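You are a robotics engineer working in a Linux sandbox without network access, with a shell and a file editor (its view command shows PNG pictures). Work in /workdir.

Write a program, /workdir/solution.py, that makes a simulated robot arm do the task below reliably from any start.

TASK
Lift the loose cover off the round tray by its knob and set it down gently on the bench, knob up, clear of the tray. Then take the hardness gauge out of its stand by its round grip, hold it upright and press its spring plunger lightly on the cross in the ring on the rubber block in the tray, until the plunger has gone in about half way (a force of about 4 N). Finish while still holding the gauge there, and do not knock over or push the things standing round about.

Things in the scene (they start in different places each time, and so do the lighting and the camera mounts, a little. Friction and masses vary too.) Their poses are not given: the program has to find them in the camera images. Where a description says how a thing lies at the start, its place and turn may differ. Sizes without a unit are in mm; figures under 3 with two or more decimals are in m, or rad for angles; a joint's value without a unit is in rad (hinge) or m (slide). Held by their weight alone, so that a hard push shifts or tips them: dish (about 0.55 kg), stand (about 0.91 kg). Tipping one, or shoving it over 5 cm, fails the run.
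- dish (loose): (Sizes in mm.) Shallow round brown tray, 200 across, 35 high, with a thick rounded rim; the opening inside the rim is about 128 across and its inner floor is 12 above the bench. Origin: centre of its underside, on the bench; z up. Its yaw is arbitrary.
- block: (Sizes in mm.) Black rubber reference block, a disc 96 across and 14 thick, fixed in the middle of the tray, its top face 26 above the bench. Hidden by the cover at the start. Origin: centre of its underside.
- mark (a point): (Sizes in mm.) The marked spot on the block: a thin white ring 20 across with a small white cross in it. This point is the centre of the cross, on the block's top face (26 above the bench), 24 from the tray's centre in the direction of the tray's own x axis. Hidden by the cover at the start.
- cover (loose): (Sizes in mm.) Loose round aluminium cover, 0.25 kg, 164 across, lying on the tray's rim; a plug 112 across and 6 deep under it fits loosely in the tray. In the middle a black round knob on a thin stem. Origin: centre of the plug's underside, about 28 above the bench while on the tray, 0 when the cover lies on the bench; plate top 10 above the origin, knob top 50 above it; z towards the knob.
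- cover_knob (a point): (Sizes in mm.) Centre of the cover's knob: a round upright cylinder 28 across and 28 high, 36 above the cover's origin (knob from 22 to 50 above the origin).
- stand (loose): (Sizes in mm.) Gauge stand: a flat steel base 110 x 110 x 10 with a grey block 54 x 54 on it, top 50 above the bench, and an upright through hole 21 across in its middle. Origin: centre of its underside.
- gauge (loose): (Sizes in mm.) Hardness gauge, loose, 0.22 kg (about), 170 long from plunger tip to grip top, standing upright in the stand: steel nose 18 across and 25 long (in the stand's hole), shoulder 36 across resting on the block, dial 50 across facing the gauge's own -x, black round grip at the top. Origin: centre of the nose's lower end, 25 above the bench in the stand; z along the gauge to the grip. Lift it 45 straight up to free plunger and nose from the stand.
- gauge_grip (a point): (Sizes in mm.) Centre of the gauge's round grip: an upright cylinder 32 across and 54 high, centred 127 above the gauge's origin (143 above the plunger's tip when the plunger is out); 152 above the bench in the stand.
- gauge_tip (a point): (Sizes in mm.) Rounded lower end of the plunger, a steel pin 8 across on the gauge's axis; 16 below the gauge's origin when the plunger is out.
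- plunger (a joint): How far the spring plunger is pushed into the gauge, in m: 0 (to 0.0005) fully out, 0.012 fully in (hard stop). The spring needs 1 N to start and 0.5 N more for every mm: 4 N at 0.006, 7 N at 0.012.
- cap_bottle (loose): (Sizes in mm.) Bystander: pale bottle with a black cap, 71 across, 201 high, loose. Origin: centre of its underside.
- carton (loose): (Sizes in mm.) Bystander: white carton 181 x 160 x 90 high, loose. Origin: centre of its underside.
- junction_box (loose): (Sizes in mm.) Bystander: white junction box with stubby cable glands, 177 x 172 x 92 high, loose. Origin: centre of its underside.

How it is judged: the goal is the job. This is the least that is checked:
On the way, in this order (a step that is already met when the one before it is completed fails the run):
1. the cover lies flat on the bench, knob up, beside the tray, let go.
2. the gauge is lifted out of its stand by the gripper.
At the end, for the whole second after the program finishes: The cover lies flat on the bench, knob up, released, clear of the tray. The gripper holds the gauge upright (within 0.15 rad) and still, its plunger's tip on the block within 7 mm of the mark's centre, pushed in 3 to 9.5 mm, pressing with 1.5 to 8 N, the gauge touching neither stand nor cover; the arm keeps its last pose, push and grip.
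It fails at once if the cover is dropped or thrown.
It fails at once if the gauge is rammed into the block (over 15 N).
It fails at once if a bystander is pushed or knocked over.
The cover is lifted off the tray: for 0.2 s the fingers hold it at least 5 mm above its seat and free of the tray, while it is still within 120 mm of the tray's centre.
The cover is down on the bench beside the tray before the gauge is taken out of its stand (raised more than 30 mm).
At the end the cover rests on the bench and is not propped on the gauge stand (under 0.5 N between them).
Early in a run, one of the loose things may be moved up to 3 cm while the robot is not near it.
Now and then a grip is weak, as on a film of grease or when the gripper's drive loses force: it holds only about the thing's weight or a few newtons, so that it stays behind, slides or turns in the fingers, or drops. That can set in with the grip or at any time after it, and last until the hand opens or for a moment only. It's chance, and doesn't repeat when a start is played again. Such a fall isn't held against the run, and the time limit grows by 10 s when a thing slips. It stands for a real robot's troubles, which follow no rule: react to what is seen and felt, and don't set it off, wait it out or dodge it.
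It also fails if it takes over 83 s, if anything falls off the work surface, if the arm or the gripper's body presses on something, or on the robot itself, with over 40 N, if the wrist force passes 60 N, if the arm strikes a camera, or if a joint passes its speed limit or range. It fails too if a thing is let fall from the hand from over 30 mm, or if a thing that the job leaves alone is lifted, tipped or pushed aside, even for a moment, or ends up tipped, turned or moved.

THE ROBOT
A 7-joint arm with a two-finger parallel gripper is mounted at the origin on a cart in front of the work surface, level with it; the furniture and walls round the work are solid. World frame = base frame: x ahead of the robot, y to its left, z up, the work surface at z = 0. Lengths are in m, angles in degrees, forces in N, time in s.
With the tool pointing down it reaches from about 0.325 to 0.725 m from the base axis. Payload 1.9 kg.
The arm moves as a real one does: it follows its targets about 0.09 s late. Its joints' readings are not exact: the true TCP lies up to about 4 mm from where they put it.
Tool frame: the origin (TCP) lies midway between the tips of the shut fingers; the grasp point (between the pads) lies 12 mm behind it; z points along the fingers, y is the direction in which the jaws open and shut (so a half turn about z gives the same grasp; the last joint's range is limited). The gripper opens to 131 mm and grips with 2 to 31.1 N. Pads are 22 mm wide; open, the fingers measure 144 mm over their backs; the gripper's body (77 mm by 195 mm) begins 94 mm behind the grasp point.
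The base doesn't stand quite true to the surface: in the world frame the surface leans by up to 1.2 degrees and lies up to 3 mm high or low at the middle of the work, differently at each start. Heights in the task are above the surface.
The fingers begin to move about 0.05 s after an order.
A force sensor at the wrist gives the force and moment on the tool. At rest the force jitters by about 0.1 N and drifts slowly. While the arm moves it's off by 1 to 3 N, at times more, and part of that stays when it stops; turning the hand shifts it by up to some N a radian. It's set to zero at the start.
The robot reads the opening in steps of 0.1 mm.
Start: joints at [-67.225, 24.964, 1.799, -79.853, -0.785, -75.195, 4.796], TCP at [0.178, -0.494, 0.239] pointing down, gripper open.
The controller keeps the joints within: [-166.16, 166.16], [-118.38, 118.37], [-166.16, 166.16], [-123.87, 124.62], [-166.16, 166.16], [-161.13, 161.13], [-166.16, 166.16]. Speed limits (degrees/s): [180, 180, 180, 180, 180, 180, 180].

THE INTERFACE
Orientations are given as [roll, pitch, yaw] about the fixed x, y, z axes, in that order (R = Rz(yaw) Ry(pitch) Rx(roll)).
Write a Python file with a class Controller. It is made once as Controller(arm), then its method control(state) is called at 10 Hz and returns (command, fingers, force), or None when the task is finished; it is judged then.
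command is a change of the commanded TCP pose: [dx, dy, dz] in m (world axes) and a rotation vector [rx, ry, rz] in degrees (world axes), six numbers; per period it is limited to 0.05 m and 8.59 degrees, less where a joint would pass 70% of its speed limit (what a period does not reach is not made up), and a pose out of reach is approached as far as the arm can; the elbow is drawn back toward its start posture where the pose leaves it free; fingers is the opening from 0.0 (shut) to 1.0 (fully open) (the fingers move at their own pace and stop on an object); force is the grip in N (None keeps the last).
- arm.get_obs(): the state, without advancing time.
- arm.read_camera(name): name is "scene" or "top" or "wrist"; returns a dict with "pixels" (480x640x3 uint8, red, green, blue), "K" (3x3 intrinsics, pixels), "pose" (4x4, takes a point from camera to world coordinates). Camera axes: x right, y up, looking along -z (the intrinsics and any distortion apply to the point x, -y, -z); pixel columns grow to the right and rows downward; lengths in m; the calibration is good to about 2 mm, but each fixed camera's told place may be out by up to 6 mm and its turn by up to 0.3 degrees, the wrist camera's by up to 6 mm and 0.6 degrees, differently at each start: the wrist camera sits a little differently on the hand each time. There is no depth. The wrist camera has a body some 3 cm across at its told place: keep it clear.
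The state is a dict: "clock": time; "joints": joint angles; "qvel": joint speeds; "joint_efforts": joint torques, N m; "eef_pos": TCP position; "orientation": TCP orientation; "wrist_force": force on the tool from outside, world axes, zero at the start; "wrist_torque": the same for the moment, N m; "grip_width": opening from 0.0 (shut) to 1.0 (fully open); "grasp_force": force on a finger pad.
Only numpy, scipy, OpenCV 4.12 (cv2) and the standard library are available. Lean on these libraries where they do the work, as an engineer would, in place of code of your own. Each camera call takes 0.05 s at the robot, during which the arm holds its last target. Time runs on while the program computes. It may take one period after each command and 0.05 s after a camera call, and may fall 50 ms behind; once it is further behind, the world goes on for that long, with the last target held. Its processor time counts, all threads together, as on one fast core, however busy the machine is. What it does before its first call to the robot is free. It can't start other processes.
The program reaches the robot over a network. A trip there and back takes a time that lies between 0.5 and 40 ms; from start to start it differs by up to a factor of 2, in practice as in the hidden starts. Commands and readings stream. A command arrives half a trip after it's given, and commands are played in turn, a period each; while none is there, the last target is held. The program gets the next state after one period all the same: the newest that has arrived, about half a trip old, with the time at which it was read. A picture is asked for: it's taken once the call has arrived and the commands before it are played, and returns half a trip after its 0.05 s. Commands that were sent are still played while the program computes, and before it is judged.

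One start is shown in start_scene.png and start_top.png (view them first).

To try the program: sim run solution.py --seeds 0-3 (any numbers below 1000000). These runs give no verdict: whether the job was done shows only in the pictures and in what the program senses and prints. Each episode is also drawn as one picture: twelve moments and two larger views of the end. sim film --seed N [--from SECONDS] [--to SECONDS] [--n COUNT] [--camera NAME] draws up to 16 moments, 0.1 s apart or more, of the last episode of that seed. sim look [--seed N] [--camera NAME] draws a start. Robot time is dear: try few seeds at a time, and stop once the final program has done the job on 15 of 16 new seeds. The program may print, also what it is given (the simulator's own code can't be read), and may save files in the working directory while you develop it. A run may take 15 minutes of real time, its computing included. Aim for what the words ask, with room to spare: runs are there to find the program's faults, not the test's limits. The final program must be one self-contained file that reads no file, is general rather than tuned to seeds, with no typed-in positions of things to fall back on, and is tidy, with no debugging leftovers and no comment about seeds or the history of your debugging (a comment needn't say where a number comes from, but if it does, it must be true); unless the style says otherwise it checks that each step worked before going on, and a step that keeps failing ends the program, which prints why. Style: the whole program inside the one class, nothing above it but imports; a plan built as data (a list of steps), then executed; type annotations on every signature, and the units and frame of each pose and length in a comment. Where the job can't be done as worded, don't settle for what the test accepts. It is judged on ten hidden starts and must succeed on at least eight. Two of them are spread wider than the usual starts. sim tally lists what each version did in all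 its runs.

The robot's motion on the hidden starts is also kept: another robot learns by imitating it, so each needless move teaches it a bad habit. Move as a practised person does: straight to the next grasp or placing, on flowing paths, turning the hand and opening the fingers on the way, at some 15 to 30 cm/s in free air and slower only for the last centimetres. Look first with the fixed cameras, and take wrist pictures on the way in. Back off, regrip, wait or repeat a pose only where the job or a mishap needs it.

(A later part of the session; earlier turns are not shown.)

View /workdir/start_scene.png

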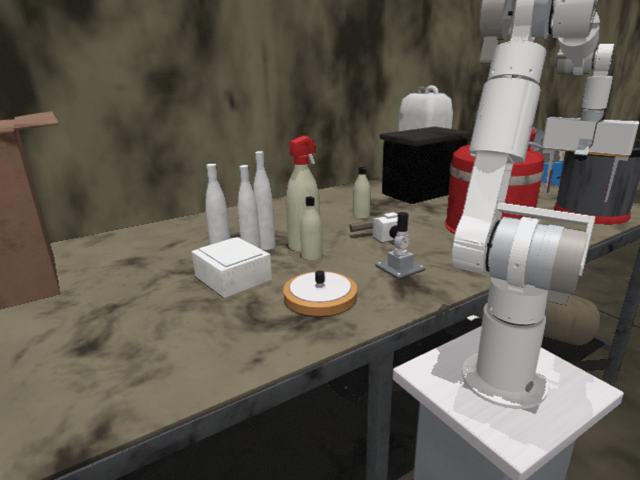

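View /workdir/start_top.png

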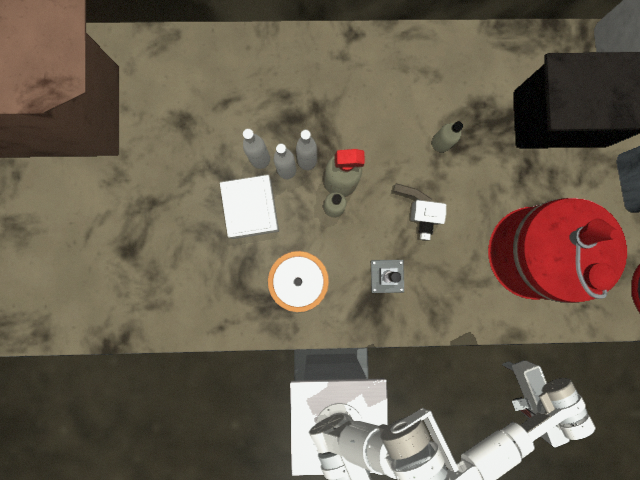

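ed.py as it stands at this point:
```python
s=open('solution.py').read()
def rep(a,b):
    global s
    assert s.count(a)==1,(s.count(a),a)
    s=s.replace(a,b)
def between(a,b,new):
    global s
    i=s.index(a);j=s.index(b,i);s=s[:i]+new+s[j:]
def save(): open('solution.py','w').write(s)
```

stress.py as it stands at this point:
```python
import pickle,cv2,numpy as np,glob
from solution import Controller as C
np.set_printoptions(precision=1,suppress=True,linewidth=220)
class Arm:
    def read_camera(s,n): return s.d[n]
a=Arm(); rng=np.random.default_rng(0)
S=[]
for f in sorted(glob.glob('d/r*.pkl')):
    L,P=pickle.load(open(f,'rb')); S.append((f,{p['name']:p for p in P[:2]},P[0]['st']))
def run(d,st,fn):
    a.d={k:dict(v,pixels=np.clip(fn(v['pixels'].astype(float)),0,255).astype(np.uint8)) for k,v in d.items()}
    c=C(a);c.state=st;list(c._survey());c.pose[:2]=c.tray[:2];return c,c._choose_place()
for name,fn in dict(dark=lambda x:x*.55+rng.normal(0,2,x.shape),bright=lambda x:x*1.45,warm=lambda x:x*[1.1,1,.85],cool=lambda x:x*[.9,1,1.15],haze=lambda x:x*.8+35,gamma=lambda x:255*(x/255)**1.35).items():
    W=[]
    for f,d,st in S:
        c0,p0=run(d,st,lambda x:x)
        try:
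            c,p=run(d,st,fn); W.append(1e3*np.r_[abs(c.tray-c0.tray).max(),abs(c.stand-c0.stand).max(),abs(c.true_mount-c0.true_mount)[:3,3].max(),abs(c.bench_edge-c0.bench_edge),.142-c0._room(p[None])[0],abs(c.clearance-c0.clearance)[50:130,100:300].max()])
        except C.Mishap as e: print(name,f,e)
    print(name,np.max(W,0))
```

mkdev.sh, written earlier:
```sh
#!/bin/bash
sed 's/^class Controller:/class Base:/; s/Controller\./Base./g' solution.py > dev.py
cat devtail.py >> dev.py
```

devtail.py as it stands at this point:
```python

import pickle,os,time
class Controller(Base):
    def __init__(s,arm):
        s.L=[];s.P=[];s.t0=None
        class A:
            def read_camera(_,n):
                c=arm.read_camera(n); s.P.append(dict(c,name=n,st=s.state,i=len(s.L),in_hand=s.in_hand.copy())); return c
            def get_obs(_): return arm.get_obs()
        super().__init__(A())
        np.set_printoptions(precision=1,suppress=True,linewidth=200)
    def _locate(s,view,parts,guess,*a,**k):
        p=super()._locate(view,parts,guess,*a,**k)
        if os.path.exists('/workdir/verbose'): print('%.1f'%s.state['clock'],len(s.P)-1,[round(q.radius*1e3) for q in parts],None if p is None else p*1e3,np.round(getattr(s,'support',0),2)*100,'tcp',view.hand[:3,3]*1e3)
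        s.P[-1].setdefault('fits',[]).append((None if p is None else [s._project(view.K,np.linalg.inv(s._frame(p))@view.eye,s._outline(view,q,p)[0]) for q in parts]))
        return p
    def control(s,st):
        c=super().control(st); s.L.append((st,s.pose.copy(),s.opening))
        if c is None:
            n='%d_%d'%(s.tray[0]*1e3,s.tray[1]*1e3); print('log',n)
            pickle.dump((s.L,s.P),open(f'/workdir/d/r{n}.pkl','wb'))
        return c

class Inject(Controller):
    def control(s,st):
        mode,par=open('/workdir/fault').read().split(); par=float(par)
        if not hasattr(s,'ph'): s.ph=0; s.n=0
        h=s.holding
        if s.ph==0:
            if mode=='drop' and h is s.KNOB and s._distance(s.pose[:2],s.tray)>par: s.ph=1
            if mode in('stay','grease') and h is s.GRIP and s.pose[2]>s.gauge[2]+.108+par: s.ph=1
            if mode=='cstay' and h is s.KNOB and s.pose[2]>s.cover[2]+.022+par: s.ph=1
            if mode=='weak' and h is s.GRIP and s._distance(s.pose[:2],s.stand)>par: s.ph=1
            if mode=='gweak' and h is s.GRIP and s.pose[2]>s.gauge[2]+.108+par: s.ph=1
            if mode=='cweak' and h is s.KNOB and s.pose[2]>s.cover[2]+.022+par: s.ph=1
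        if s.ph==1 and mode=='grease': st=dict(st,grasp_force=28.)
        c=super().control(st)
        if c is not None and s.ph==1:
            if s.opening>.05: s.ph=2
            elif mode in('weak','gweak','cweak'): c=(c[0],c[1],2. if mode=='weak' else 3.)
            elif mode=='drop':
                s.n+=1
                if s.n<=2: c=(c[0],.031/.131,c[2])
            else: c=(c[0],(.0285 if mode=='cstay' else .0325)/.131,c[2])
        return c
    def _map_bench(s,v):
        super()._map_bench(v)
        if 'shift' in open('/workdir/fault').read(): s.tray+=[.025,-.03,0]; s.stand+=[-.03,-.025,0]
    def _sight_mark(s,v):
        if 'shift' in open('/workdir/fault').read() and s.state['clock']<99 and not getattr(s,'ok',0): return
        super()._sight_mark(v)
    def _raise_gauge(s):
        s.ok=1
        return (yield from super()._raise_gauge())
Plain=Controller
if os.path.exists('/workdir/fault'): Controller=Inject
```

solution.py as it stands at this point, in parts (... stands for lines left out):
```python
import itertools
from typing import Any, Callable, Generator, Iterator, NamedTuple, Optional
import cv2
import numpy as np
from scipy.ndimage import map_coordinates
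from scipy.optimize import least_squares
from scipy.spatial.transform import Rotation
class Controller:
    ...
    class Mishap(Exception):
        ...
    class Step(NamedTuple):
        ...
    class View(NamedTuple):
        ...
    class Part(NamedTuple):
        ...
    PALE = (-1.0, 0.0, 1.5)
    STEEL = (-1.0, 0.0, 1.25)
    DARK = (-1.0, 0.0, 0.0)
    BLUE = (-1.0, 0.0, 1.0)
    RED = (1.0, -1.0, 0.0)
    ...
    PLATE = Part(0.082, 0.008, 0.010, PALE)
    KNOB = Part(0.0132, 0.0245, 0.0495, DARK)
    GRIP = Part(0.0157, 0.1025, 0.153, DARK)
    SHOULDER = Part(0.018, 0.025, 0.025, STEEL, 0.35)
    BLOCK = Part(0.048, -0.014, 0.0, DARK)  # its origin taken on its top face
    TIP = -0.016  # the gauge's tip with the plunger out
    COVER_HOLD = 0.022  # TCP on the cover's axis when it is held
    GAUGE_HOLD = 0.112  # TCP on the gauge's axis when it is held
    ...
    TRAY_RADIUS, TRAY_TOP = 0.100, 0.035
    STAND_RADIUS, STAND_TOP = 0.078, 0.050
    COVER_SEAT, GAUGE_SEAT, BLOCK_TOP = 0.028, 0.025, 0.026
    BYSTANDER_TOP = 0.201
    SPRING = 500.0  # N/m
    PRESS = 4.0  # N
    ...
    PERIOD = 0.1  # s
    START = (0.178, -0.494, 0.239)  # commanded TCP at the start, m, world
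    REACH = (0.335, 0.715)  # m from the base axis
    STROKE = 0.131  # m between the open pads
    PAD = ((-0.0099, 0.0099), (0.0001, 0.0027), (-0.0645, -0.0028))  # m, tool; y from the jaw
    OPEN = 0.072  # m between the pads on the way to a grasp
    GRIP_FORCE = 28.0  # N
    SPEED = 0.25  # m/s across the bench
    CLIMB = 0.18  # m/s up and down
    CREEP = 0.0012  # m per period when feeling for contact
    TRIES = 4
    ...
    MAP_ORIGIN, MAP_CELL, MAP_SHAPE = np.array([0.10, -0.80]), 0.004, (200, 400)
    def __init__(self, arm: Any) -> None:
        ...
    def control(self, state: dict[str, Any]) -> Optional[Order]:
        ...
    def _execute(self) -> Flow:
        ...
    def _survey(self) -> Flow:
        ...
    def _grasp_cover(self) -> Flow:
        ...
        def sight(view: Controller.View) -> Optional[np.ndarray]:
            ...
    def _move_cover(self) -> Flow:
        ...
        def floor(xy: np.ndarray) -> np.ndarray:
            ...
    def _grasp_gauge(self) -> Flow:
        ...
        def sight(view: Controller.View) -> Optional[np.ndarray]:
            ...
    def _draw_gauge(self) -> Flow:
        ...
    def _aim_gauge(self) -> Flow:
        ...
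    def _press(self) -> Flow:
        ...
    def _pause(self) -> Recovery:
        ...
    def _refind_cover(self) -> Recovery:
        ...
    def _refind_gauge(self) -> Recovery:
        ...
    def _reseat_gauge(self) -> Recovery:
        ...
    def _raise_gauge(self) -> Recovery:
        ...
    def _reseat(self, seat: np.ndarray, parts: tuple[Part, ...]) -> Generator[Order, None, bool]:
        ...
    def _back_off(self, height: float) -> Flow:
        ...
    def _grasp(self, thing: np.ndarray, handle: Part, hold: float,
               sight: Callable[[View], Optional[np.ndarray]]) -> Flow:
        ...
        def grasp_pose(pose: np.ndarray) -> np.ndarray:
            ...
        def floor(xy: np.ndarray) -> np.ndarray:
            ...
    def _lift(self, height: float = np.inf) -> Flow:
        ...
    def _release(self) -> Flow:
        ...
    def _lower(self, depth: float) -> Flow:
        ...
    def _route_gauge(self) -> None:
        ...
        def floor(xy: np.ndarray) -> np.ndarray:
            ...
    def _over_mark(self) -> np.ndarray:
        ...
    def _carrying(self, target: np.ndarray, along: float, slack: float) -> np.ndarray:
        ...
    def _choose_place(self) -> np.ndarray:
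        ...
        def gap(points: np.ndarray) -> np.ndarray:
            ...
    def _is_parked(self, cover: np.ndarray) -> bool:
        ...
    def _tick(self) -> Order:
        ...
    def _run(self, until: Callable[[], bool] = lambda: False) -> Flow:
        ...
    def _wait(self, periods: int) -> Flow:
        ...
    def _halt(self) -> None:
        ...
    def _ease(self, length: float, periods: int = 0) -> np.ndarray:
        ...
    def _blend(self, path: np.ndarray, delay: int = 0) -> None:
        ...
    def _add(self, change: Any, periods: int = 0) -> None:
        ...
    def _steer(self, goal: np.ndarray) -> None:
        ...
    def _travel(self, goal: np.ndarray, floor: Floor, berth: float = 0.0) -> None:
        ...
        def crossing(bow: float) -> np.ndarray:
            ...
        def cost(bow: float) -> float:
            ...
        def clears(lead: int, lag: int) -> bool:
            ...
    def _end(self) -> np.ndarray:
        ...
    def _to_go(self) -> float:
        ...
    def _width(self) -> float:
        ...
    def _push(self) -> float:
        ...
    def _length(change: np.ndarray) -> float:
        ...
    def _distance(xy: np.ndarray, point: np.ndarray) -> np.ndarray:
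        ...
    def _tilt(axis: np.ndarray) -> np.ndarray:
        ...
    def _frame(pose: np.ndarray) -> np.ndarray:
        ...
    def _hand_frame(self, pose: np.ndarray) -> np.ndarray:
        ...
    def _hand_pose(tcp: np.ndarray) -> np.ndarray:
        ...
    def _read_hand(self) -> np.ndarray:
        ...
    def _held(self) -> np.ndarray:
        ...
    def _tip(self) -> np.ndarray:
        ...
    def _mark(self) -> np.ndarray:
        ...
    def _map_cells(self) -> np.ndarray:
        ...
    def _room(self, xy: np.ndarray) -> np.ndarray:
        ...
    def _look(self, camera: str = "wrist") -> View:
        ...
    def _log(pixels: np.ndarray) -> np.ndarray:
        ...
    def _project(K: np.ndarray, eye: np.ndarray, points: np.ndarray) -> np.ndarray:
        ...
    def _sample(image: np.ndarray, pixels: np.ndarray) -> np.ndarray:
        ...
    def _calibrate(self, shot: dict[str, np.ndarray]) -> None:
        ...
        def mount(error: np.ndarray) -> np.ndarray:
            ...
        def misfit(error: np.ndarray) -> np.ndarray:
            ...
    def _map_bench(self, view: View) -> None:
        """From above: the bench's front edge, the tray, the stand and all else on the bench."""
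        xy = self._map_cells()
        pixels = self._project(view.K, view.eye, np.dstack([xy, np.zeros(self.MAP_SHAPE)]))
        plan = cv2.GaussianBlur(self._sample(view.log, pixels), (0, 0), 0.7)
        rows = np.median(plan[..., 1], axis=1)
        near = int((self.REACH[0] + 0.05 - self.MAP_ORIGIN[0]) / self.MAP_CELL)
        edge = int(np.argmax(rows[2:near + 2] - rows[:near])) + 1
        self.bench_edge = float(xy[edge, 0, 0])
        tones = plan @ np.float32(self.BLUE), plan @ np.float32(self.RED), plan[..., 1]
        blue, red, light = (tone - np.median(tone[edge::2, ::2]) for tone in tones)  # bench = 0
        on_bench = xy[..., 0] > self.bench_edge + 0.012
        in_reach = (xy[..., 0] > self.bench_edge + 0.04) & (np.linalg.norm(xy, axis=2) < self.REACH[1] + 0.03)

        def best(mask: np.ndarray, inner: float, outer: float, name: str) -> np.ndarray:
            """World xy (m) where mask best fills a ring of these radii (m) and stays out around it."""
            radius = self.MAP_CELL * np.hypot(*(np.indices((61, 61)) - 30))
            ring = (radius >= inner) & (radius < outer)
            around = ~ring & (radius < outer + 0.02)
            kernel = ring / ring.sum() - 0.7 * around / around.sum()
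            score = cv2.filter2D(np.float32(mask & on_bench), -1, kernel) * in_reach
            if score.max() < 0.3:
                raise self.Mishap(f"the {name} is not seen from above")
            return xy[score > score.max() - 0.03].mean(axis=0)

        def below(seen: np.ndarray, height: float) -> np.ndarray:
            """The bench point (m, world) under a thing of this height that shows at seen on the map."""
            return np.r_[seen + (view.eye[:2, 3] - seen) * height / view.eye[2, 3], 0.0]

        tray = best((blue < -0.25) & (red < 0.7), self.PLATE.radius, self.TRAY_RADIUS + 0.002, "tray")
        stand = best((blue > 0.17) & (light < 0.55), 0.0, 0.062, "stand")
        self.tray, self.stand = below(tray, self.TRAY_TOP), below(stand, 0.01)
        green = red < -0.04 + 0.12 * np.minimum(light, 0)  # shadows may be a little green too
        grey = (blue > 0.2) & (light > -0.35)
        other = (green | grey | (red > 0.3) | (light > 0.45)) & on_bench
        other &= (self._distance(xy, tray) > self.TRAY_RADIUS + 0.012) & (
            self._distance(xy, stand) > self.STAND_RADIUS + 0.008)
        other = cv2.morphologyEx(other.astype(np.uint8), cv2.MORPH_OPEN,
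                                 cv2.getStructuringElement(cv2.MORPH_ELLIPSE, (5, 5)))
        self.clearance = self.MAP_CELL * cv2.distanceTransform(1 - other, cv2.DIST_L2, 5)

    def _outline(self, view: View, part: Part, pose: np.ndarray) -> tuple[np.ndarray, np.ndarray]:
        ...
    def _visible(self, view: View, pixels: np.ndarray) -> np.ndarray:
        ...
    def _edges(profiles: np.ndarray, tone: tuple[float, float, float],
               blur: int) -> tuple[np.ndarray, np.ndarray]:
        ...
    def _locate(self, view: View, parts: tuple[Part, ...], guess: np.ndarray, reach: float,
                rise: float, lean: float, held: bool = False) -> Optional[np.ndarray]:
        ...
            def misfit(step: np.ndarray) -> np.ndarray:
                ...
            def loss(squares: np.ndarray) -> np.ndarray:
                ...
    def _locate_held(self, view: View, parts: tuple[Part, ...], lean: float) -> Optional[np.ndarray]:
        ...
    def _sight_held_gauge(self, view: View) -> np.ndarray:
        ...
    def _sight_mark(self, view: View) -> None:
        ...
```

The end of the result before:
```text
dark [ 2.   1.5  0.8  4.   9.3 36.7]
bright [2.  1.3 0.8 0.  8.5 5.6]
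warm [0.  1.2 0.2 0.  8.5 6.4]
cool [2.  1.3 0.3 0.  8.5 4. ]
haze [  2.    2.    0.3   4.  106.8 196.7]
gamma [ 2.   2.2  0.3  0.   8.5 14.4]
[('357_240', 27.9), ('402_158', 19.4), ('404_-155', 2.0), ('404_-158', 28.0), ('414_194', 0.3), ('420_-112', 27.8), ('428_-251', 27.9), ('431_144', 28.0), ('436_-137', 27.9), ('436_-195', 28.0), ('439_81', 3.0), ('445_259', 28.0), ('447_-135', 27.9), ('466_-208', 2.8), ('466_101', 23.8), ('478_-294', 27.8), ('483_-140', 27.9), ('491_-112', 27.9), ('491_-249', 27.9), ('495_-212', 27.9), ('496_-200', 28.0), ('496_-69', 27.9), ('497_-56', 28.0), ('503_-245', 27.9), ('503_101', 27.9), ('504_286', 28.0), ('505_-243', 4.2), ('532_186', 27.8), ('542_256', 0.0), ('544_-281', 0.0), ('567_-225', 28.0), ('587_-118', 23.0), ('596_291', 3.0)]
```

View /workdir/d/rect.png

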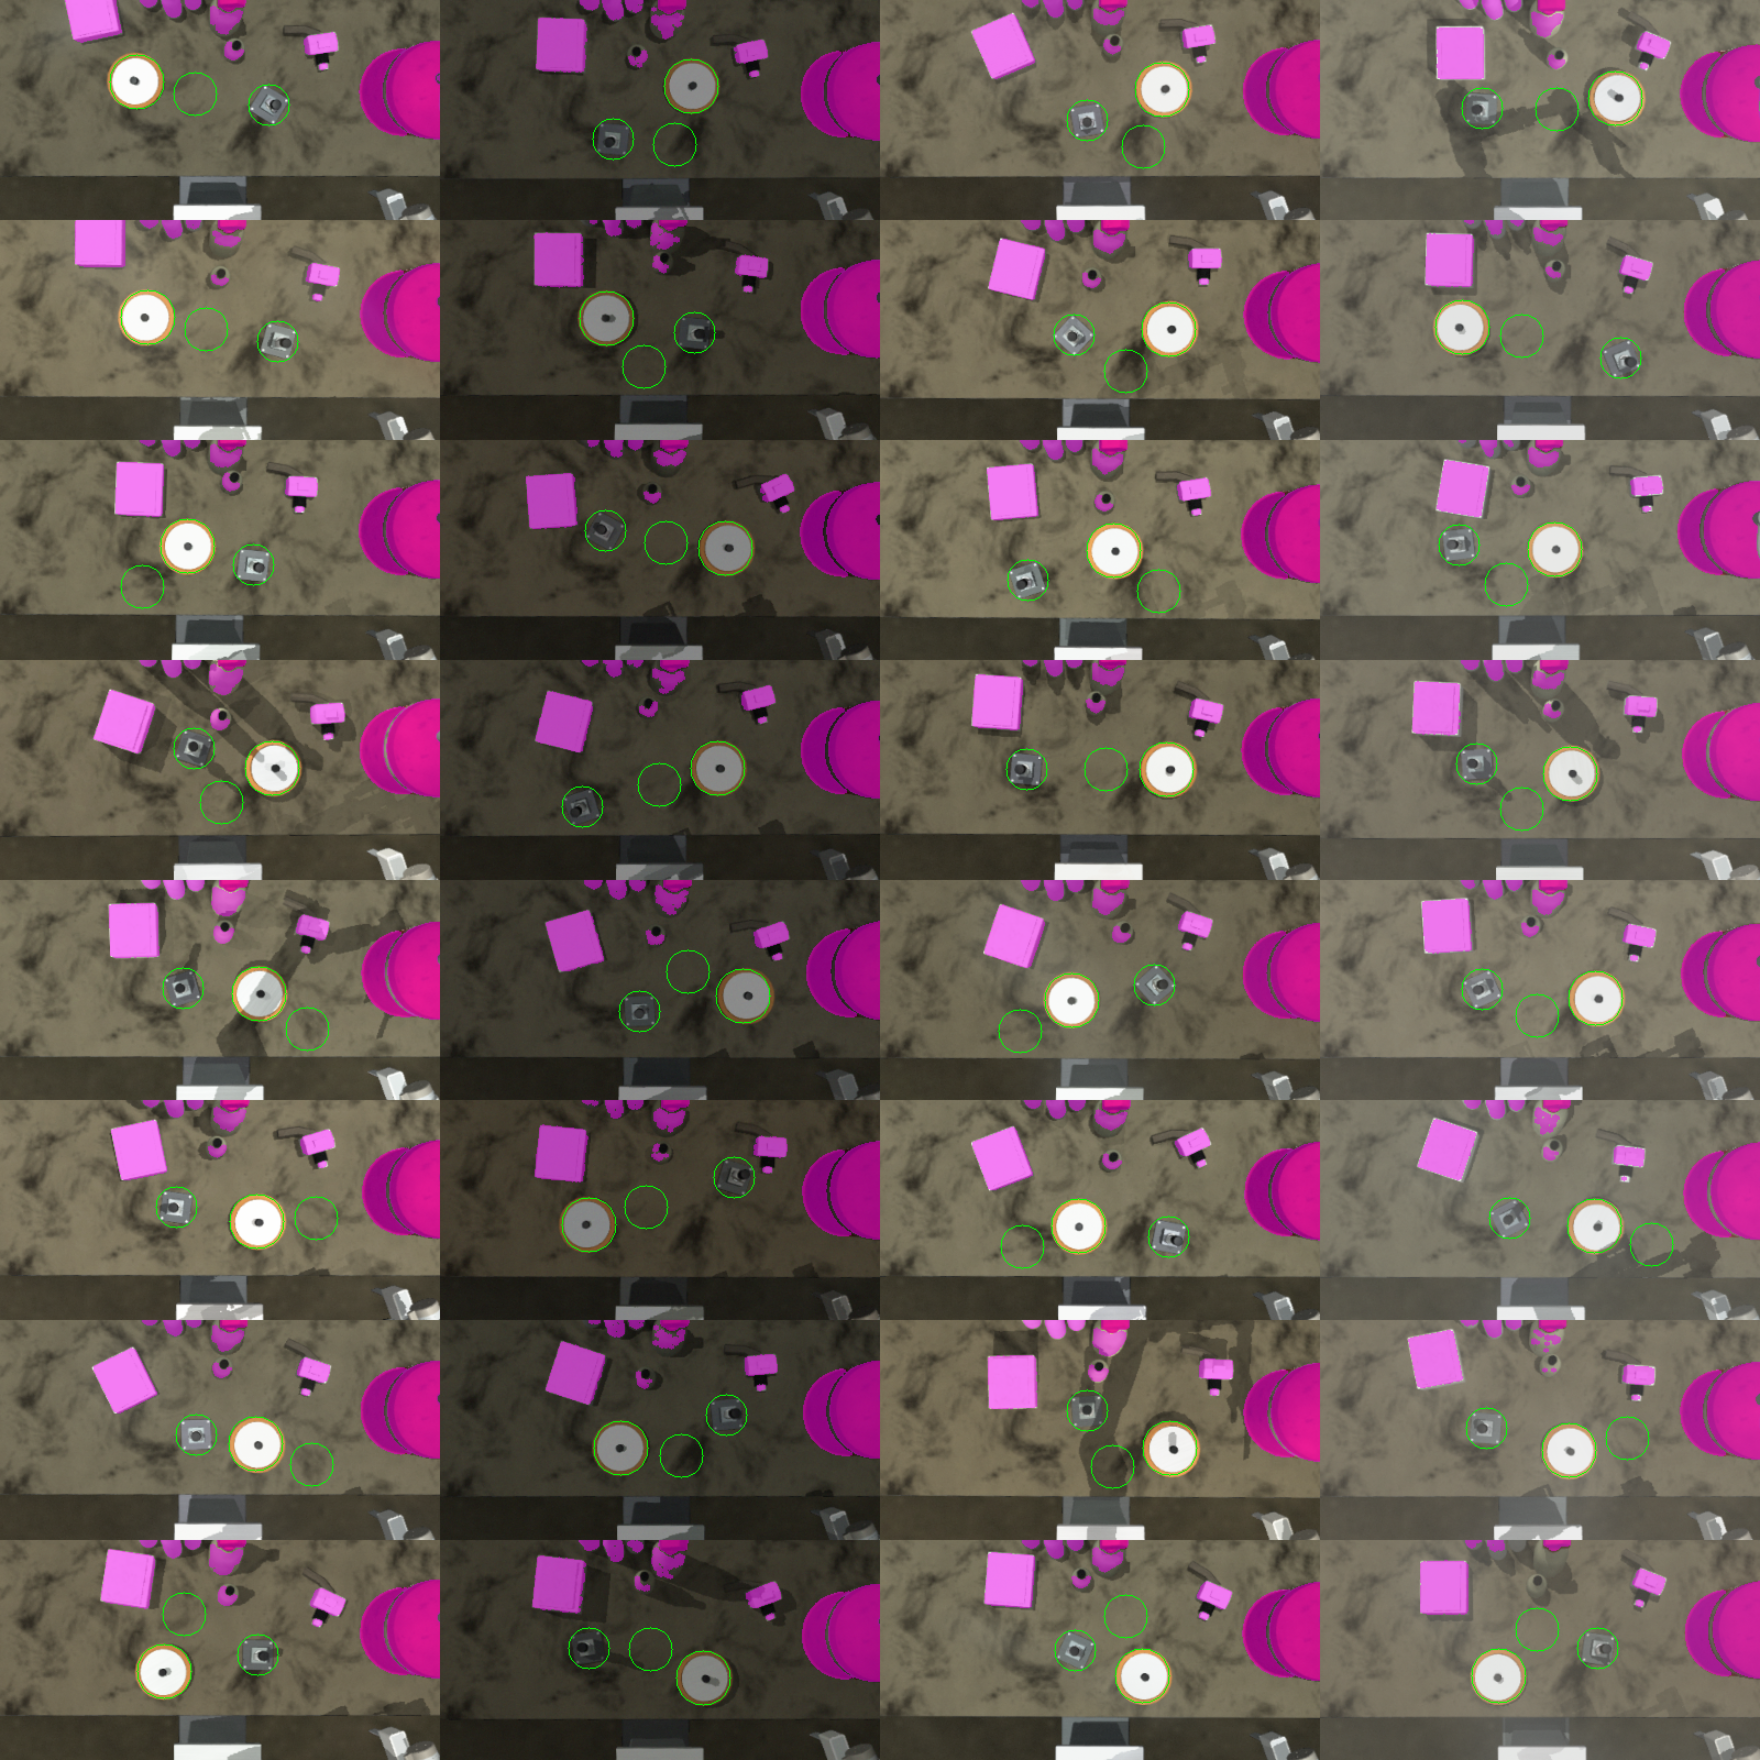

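```bash
cd /workdir; cat > off10.py <<'E'
exec(open('stress.py').read().split('for name')[0])
for name,fn in dict(plain=lambda x:x,dark=lambda x:x*.55+rng.normal(0,2,x.shape),haze=lambda x:x*.8+35,gamma=lambda x:255*(x/255)**1.35).items():
  for k,kb in((.12,0),(.06,0),(.08,.1),(.08,.2)):
    o=[]
    for f,d,st in S:
        c0,_=run(d,st,lambda x:x) if (f not in globals().setdefault('CC',{})) else (CC[f],0); CC[f]=c0
        a.d={'top':dict(d['top'],pixels=np.clip(fn(d['top']['pixels'].astype(float)),0,255).astype(np.uint8))}
        v=c0._look('top');xy=c0._map_cells();p=cv2.GaussianBlur(c0._sample(v.log,c0._project(v.K,v.eye,np.dstack([xy,0*xy[...,0]]))),(0,0),.7)
        blue,red,light=(t-np.median(t[40::2,::2]) for t in(p@np.float32(C.BLUE),p@np.float32(C.RED),p[...,1]))
        g=cv2.GaussianBlur(-red+kb*blue+k*np.minimum(light,0),(0,0),1.2)
        e=cv2.erode(g,cv2.getStructuringElement(2,(5,5)))
        free=(c0.clearance>.03)&(xy[...,0]>.29)&(xy[...,0]<.7)&(abs(xy[...,1])<.5)&(c0._distance(xy,c0.tray)>.12)&(c0._distance(xy,c0.stand)>.1)
        bot=(c0.clearance==0)&(xy[...,0]<.76)&(xy[...,0]>.6)&(abs(xy[...,1])<.09)
        o.append((e[free].max(),e[bot].max() if bot.any() else np.nan))
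    o=np.array(o)*1e3;print(name,k,kb,'bench max',np.sort(o[:,0])[-3:],'bottle min',np.sort(o[:,1])[:3])
E
python3 off10.py
```

```text
plain 0.12 0 bench max [16.2 18.  21.4] bottle min [49.1 50.9 51.6]
plain 0.06 0 bench max [16.2 19.2 21.4] bottle min [52.9 53.5 54.4]
plain 0.08 0.1 bench max [19.8 25.1 28.3] bottle min [59.  60.  60.7]
plain 0.08 0.2 bench max [26.4 30.9 35.5] bottle min [66.5 66.9 68.4]
dark 0.12 0 bench max [21.  21.6 24.6] bottle min [47.4 51.3 51.8]
dark 0.06 0 bench max [19.7 21.9 27.3] bottle min [49.2 54.8 54.9]
dark 0.08 0.1 bench max [22.  26.1 29.3] bottle min [52.5 56.4 57.1]
dark 0.08 0.2 bench max [30.4 33.  34. ] bottle min [60.6 64.  65.2]
haze 0.12 0 bench max [10.7 13.  14.1] bottle min [36.1 36.3 36.6]
haze 0.06 0 bench max [10.7 13.3 14.6] bottle min [38.4 38.9 39. ]
haze 0.08 0.1 bench max [13.3 17.  18.7] bottle min [42.7 42.9 43.4]
haze 0.08 0.2 bench max [18.2 21.3 24.8] bottle min [46.5 47.8 47.8]
gamma 0.12 0 bench max [22.5 25.4 27.8] bottle min [63.8 65.5 70. ]
gamma 0.06 0 bench max [22.5 26.3 27.8] bottle min [67.9 69.7 71. ]
gamma 0.08 0.1 bench max [29.7 33.6 37. ] bottle min [75.7 77.3 79.2]
gamma 0.08 0.2 bench max [39.4 41.1 46.3] bottle min [85.3 87.  87.5]
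```

```bash
cd /workdir; python3 - <<'E'
from ed import *
rep('''        green = red < -0.04 + 0.12 * np.minimum(light, 0)  # shadows may be a little green too
''','''        # The pale bottle differs from the bench only in being a little greener, as shadows may be.
        green = cv2.GaussianBlur(0.06 * np.minimum(light, 0) - red, (0, 0), 1.2) > 0.031
''')
save()
E
python3 stress.py; ./mkdev.sh; echo "gweak 0.025" > fault; sim run dev.py --seeds 123; rm fault
```

```text
dark [ 2.   1.5  0.8  4.  11.   8. ]
bright [ 2.   1.3  0.8  0.  11.   4. ]
warm [ 0.   1.2  0.2  0.  11.  11.2]
cool [ 2.   1.3  0.3  0.  11.   5.6]
haze [ 2.   2.   0.3  4.  11.  15.2]
gamma [2.  2.2 0.3 0.  1.3 8. ]
seed 123: ran (15.74 s)
  peaks (forces smoothed over 0.04 s; joint_speed as a share of its limit): {'wrist_N': 8.95, 'joint_speed': 0.29}
  printed:
    9.1 s, draw gauge: the grip has gone weak
    pressing with 4.1 N; as seen, the tip is 0.5 mm from the cross and 7.2 mm in, and the gauge leans 0.008 rad
    done: the gauge is pressed on the mark
    log 495_-199
seed 123 drawn, picture: /workdir/pics/film_49_123.png
1 run
```

```bash
cd /workdir; sim run solution.py --seeds 2000-2015
```

```text
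seed 2000: ran (15.47 s)
  peaks (forces smoothed over 0.04 s; joint_speed as a share of its limit): {'wrist_N': 6.57, 'joint_speed': 0.19}
  printed:
    pressing with 3.9 N; as seen, the tip is 0.3 mm from the cross and 5.1 mm in, and the gauge leans 0.025 rad
    done: the gauge is pressed on the mark
seed 2001: ran (14.45 s)
  peaks (forces smoothed over 0.04 s; joint_speed as a share of its limit): {'wrist_N': 4.55, 'joint_speed': 0.15}
  printed:
    pressing with 4.2 N; as seen, the tip is 0.2 mm from the cross and 5.5 mm in, and the gauge leans 0.025 rad
    done: the gauge is pressed on the mark
seed 2002: ran (17.03 s)
  peaks (forces smoothed over 0.04 s; joint_speed as a share of its limit): {'wrist_N': 5.03, 'joint_speed': 0.2}
  printed:
    pressing with 3.9 N; as seen, the tip is 0.4 mm from the cross and 7.1 mm in, and the gauge leans 0.023 rad
    done: the gauge is pressed on the mark
seed 2003: ran (14.52 s)
  peaks (forces smoothed over 0.04 s; joint_speed as a share of its limit): {'wrist_N': 6.82, 'joint_speed': 0.2}
  printed:
    pressing with 3.9 N; as seen, the tip is 0.4 mm from the cross and 6.1 mm in, and the gauge leans 0.007 rad
    done: the gauge is pressed on the mark
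seed 2004: ran (17.12 s)
  peaks (forces smoothed over 0.04 s; joint_speed as a share of its limit): {'wrist_N': 4.66, 'joint_speed': 0.25}
  printed:
    10.2 s, draw gauge: the grip has gone weak
    pressing with 3.9 N; as seen, the tip is 0.5 mm from the cross and 5.4 mm in, and the gauge leans 0.019 rad
    done: the gauge is pressed on the mark
seed 2005: ran (18.37 s)
  peaks (forces smoothed over 0.04 s; joint_speed as a share of its limit): {'wrist_N': 4.67, 'joint_speed': 0.19}
  printed:
    11.1 s, draw gauge: the grip has gone weak
    pressing with 4.1 N; as seen, the tip is 0.6 mm from the cross and 5.0 mm in, and the gauge leans 0.013 rad
    done: the gauge is pressed on the mark
seed 2006: ran (15.32 s)
  peaks (forces smoothed over 0.04 s; joint_speed as a share of its limit): {'wrist_N': 5.09, 'joint_speed': 0.24}
  printed:
    pressing with 3.9 N; as seen, the tip is 0.4 mm from the cross and 6.2 mm in, and the gauge leans 0.013 rad
    done: the gauge is pressed on the mark
seed 2007: ran (15.27 s)
  peaks (forces smoothed over 0.04 s; joint_speed as a share of its limit): {'wrist_N': 4.9, 'joint_speed': 0.17}
  printed:
    pressing with 4.6 N; as seen, the tip is 0.2 mm from the cross and 7.6 mm in, and the gauge leans 0.012 rad
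    done: the gauge is pressed on the mark
seed 2008: ran (14.43 s)
  peaks (forces smoothed over 0.04 s; joint_speed as a share of its limit): {'wrist_N': 5.13, 'joint_speed': 0.2}
  printed:
    pressing with 4.2 N; as seen, the tip is 0.2 mm from the cross and 6.3 mm in, and the gauge leans 0.021 rad
    done: the gauge is pressed on the mark
seed 2009: ran (16.22 s)
  peaks (forces smoothed over 0.04 s; joint_speed as a share of its limit): {'wrist_N': 4.88, 'joint_speed': 0.19}
  printed:
    pressing with 4.1 N; as seen, the tip is 0.3 mm from the cross and 7.6 mm in, and the gauge leans 0.029 rad
    done: the gauge is pressed on the mark
seed 2010: ran (15.6 s)
  peaks (forces smoothed over 0.04 s; joint_speed as a share of its limit): {'wrist_N': 4.43, 'joint_speed': 0.25}
  printed:
    pressing with 4.2 N; as seen, the tip is 0.8 mm from the cross and 6.0 mm in, and the gauge leans 0.016 rad
    done: the gauge is pressed on the mark
seed 2011: ran (14.49 s)
  peaks (forces smoothed over 0.04 s; joint_speed as a share of its limit): {'wrist_N': 9.0, 'joint_speed': 0.21}
  printed:
    pressing with 3.9 N; as seen, the tip is 0.4 mm from the cross and 5.8 mm in, and the gauge leans 0.032 rad
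    done: the gauge is pressed on the mark
seed 2012: ran (16.03 s)
  peaks (forces smoothed over 0.04 s; joint_speed as a share of its limit): {'wrist_N': 4.94, 'joint_speed': 0.2}
  printed:
    pressing with 4.0 N; as seen, the tip is 0.9 mm from the cross and 5.3 mm in, and the gauge leans 0.003 rad
    done: the gauge is pressed on the mark
seed 2013: ran (18.56 s)
  peaks (forces smoothed over 0.04 s; joint_speed as a share of its limit): {'wrist_N': 5.12, 'joint_speed': 0.16}
  printed:
    10.5 s, draw gauge: the grip has gone weak
    12.1 s, draw gauge: the grip has gone weak
    pressing with 4.1 N; as seen, the tip is 1.4 mm from the cross and 6.4 mm in, and the gauge leans 0.029 rad
    done: the gauge is pressed on the mark
seed 2014: ran (15.83 s)
  peaks (forces smoothed over 0.04 s; joint_speed as a share of its limit): {'wrist_N': 5.03, 'joint_speed': 0.18}
  printed:
    pressing with 3.7 N; as seen, the tip is 0.2 mm from the cross and 6.1 mm in, and the gauge leans 0.005 rad
    done: the gauge is pressed on the mark
seed 2015: ran (14.72 s)
  peaks (forces smoothed over 0.04 s; joint_speed as a share of its limit): {'wrist_N': 7.92, 'joint_speed': 0.23}
  printed:
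    pressing with 3.7 N; as seen, the tip is 0.4 mm from the cross and 6.4 mm in, and the gauge leans 0.026 rad
    done: the gauge is pressed on the mark
seed 2000 drawn, picture: /workdir/pics/film_65_2000.png
seed 2001 drawn, picture: /workdir/pics/film_65_2001.png
seed 2002 drawn, picture: /workdir/pics/film_65_2002.png
seed 2003 drawn, picture: /workdir/pics/film_65_2003.png
seed 2004 drawn, picture: /workdir/pics/film_65_2004.png
seed 2005 drawn, picture: /workdir/pics/film_65_2005.png
seed 2006 drawn, picture: /workdir/pics/film_65_2006.png
seed 2007 drawn, picture: /workdir/pics/film_65_2007.png
seed 2008 drawn, picture: /workdir/pics/film_65_2008.png
seed 2009 drawn, picture: /workdir/pics/film_65_2009.png
seed 2010 drawn, picture: /workdir/pics/film_65_2010.png
seed 2011 drawn, picture: /workdir/pics/film_65_2011.png
seed 2012 drawn, picture: /workdir/pics/film_65_2012.png
seed 2013 drawn, picture: /workdir/pics/film_65_2013.png
seed 2014 drawn, picture: /workdir/pics/film_65_2014.png
seed 2015 drawn, picture: /workdir/pics/film_65_2015.png
16 run
```

```bash
cd /workdir; python3 - <<'E'
import cv2,numpy as np
ims=[cv2.resize(cv2.imread(f'pics/film_65_{s}.png')[675:],None,fx=.8,fy=.8) for s in range(2000,2016)]
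cv2.imwrite('d/end.png',np.vstack([np.hstack(ims[i:i+2]) for i in range(0,16,2)]))
E
sim film --seed 2013 --from 10 --to 13 --n 16 --camera wrist; sim run dev.py --seeds 2013;  sim run dev.py --seeds 2004-2005
```

View /workdir/d/end.png

```text
picture: /workdir/pics/part_0_2013.png
seed 2013: ran (15.02 s)
  peaks (forces smoothed over 0.04 s; joint_speed as a share of its limit): {'wrist_N': 4.98, 'joint_speed': 0.16}
  printed:
    pressing with 3.5 N; as seen, the tip is 1.0 mm from the cross and 5.5 mm in, and the gauge leans 0.029 rad
    done: the gauge is pressed on the mark
    log 491_125
seed 2013 drawn, picture: /workdir/pics/film_66_2013.png
1 run
seed 2004: ran (15.2 s)
  peaks (forces smoothed over 0.04 s; joint_speed as a share of its limit): {'wrist_N': 4.65, 'joint_speed': 0.25}
  printed:
    pressing with 4.5 N; as seen, the tip is 0.4 mm from the cross and 5.1 mm in, and the gauge leans 0.020 rad
    done: the gauge is pressed on the mark
    log 582_140
seed 2005: ran (16.93 s)
  peaks (forces smoothed over 0.04 s; joint_speed as a share of its limit): {'wrist_N': 4.75, 'joint_speed': 0.19}
  printed:
    pressing with 3.8 N; as seen, the tip is 0.8 mm from the cross and 5.3 mm in, and the gauge leans 0.013 rad
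    done: the gauge is pressed on the mark
    log 588_255
seed 2004 drawn, picture: /workdir/pics/film_68_2004.png
seed 2005 drawn, picture: /workdir/pics/film_68_2005.png
2 run
```

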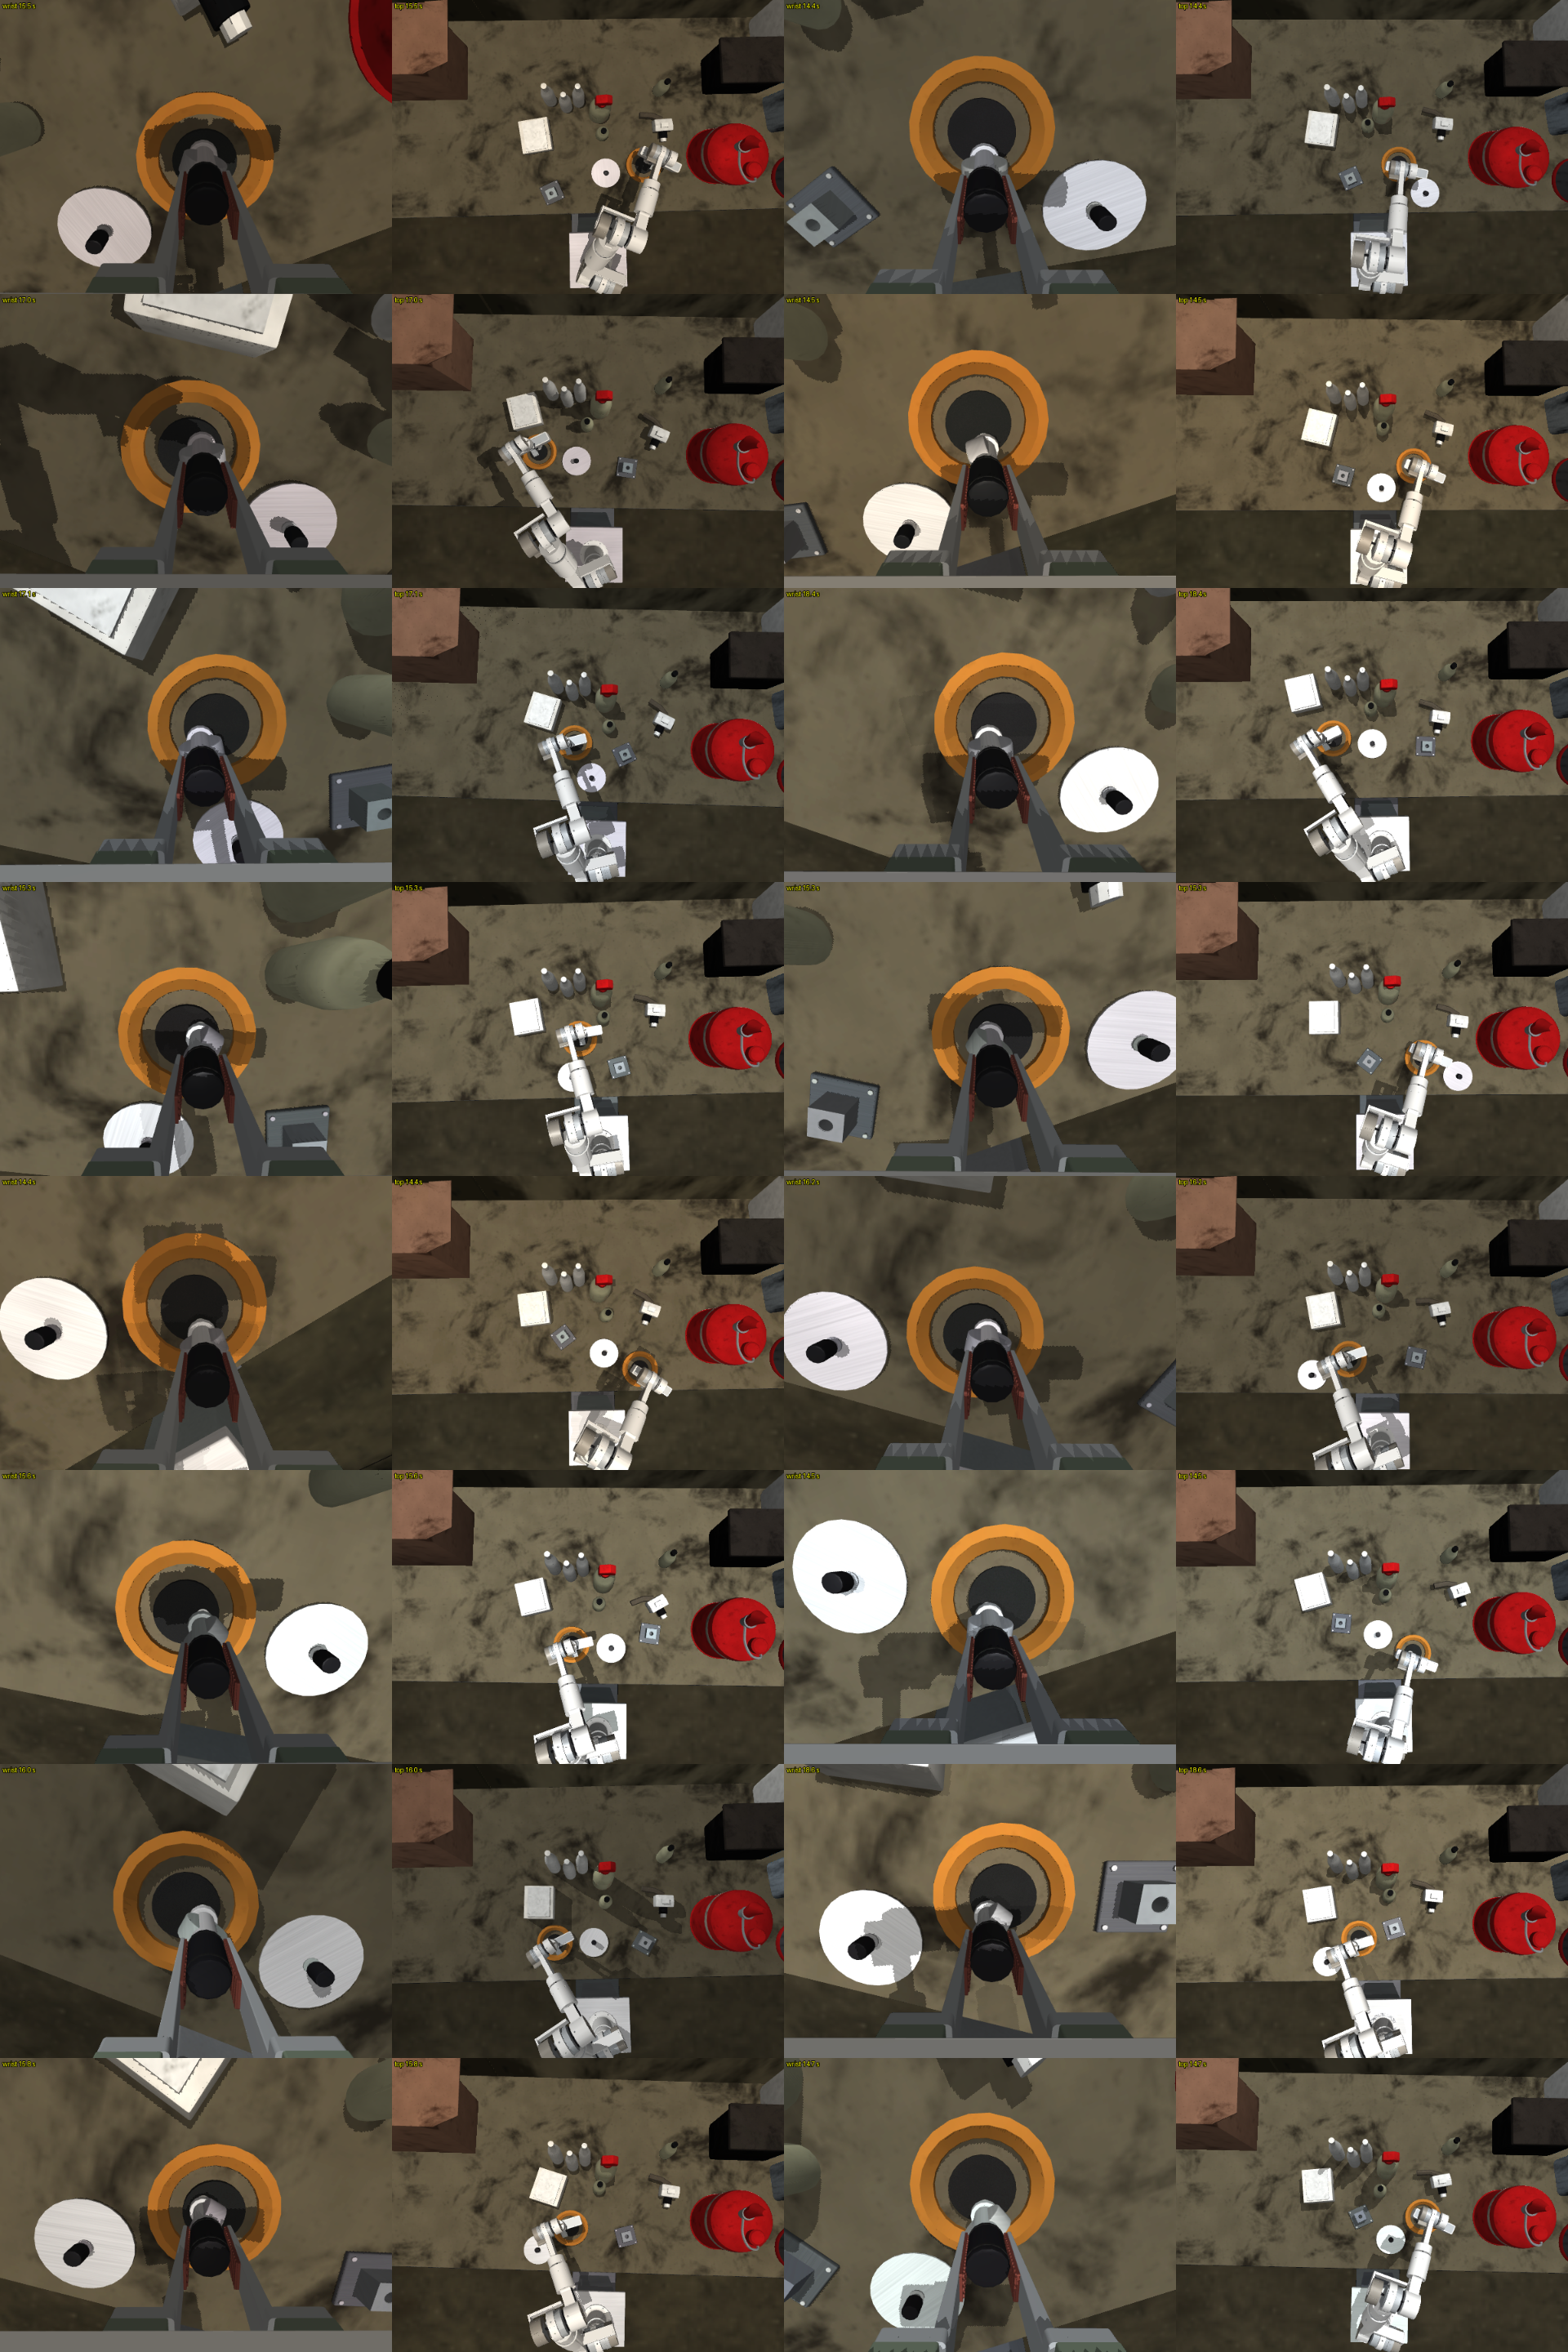

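```bash
cd /workdir; python3 - <<'E'
import pickle,numpy as np,ast
for n in('491_125','582_140','588_255'):
    L,P=pickle.load(open(f'd/r{n}.pkl','rb'));p=np.array([l[1][:3] for l in L]);v=np.linalg.norm(np.diff(p,axis=0),axis=1)*1e3
    print(n,'peak cm/s %.0f'%v.max(),'still periods',(v<.05).sum(),'of',len(v),'pictures',len(P))
t=ast.parse(open('solution.py').read())
print([type(x).__name__ for x in t.body],[f.name for f in ast.walk(t) if isinstance(f,ast.FunctionDef) and (f.returns is None or any(a.annotation is None and a.arg!='self' for a in f.args.args))])
E
grep -nEi 'seed|debug|open\(|pickle' solution.py; sim tally | tail -8; mkdir -p scratch; mv d *.sh off*.py m*.py cal.py ed.py ex.py grab.py reach.py show.py stress.py dev*.py scratch/; rm -rf __pycache__; ls
```

```text
491_125 peak cm/s 31 still periods 11 of 127 pictures 12
582_140 peak cm/s 30 still periods 11 of 130 pictures 12
588_255 peak cm/s 30 still periods 11 of 148 pictures 12
['Import', 'ImportFrom', 'Import', 'Import', 'ImportFrom', 'ImportFrom', 'ImportFrom', 'ClassDef'] []
version 5, dev.py: 12 runs, on seeds 100-111; peak wrist force 10 N, highest fall 0 mm, largest shift of a thing to be left alone 0 mm
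version 6, dev.py: 4 runs, on seeds 112-115; peak wrist force 9 N, highest fall 17 mm, largest shift of a thing to be left alone 0 mm
version 7, reach.py: 1 runs, on seeds 5; peak wrist force 2 N, highest fall 0 mm, largest shift of a thing to be left alone 0 mm
version 8, dev.py: 4 runs, on seeds 113,116-118; peak wrist force 7 N, highest fall 21 mm, largest shift of a thing to be left alone 0 mm
version 9, dev.py: 3 runs, on seeds 119-121; peak wrist force 7 N, highest fall 0 mm, largest shift of a thing to be left alone 0 mm
version 10, dev.py: 2 runs, on seeds 122-123; peak wrist force 5 N, highest fall 0 mm, largest shift of a thing to be left alone 0 mm
version 11, dev.py: 4 runs, on seeds 123,2004-2005,2013; peak wrist force 9 N, highest fall 0 mm, largest shift of a thing to be left alone 0 mm
version 12, solution.py as it stands: 16 runs, on seeds 2000-2015; peak wrist force 9 N, highest fall 0 mm, largest shift of a thing to be left alone 0 mm
pics
scratch
solution.py
start_scene.png
start_top.png
```

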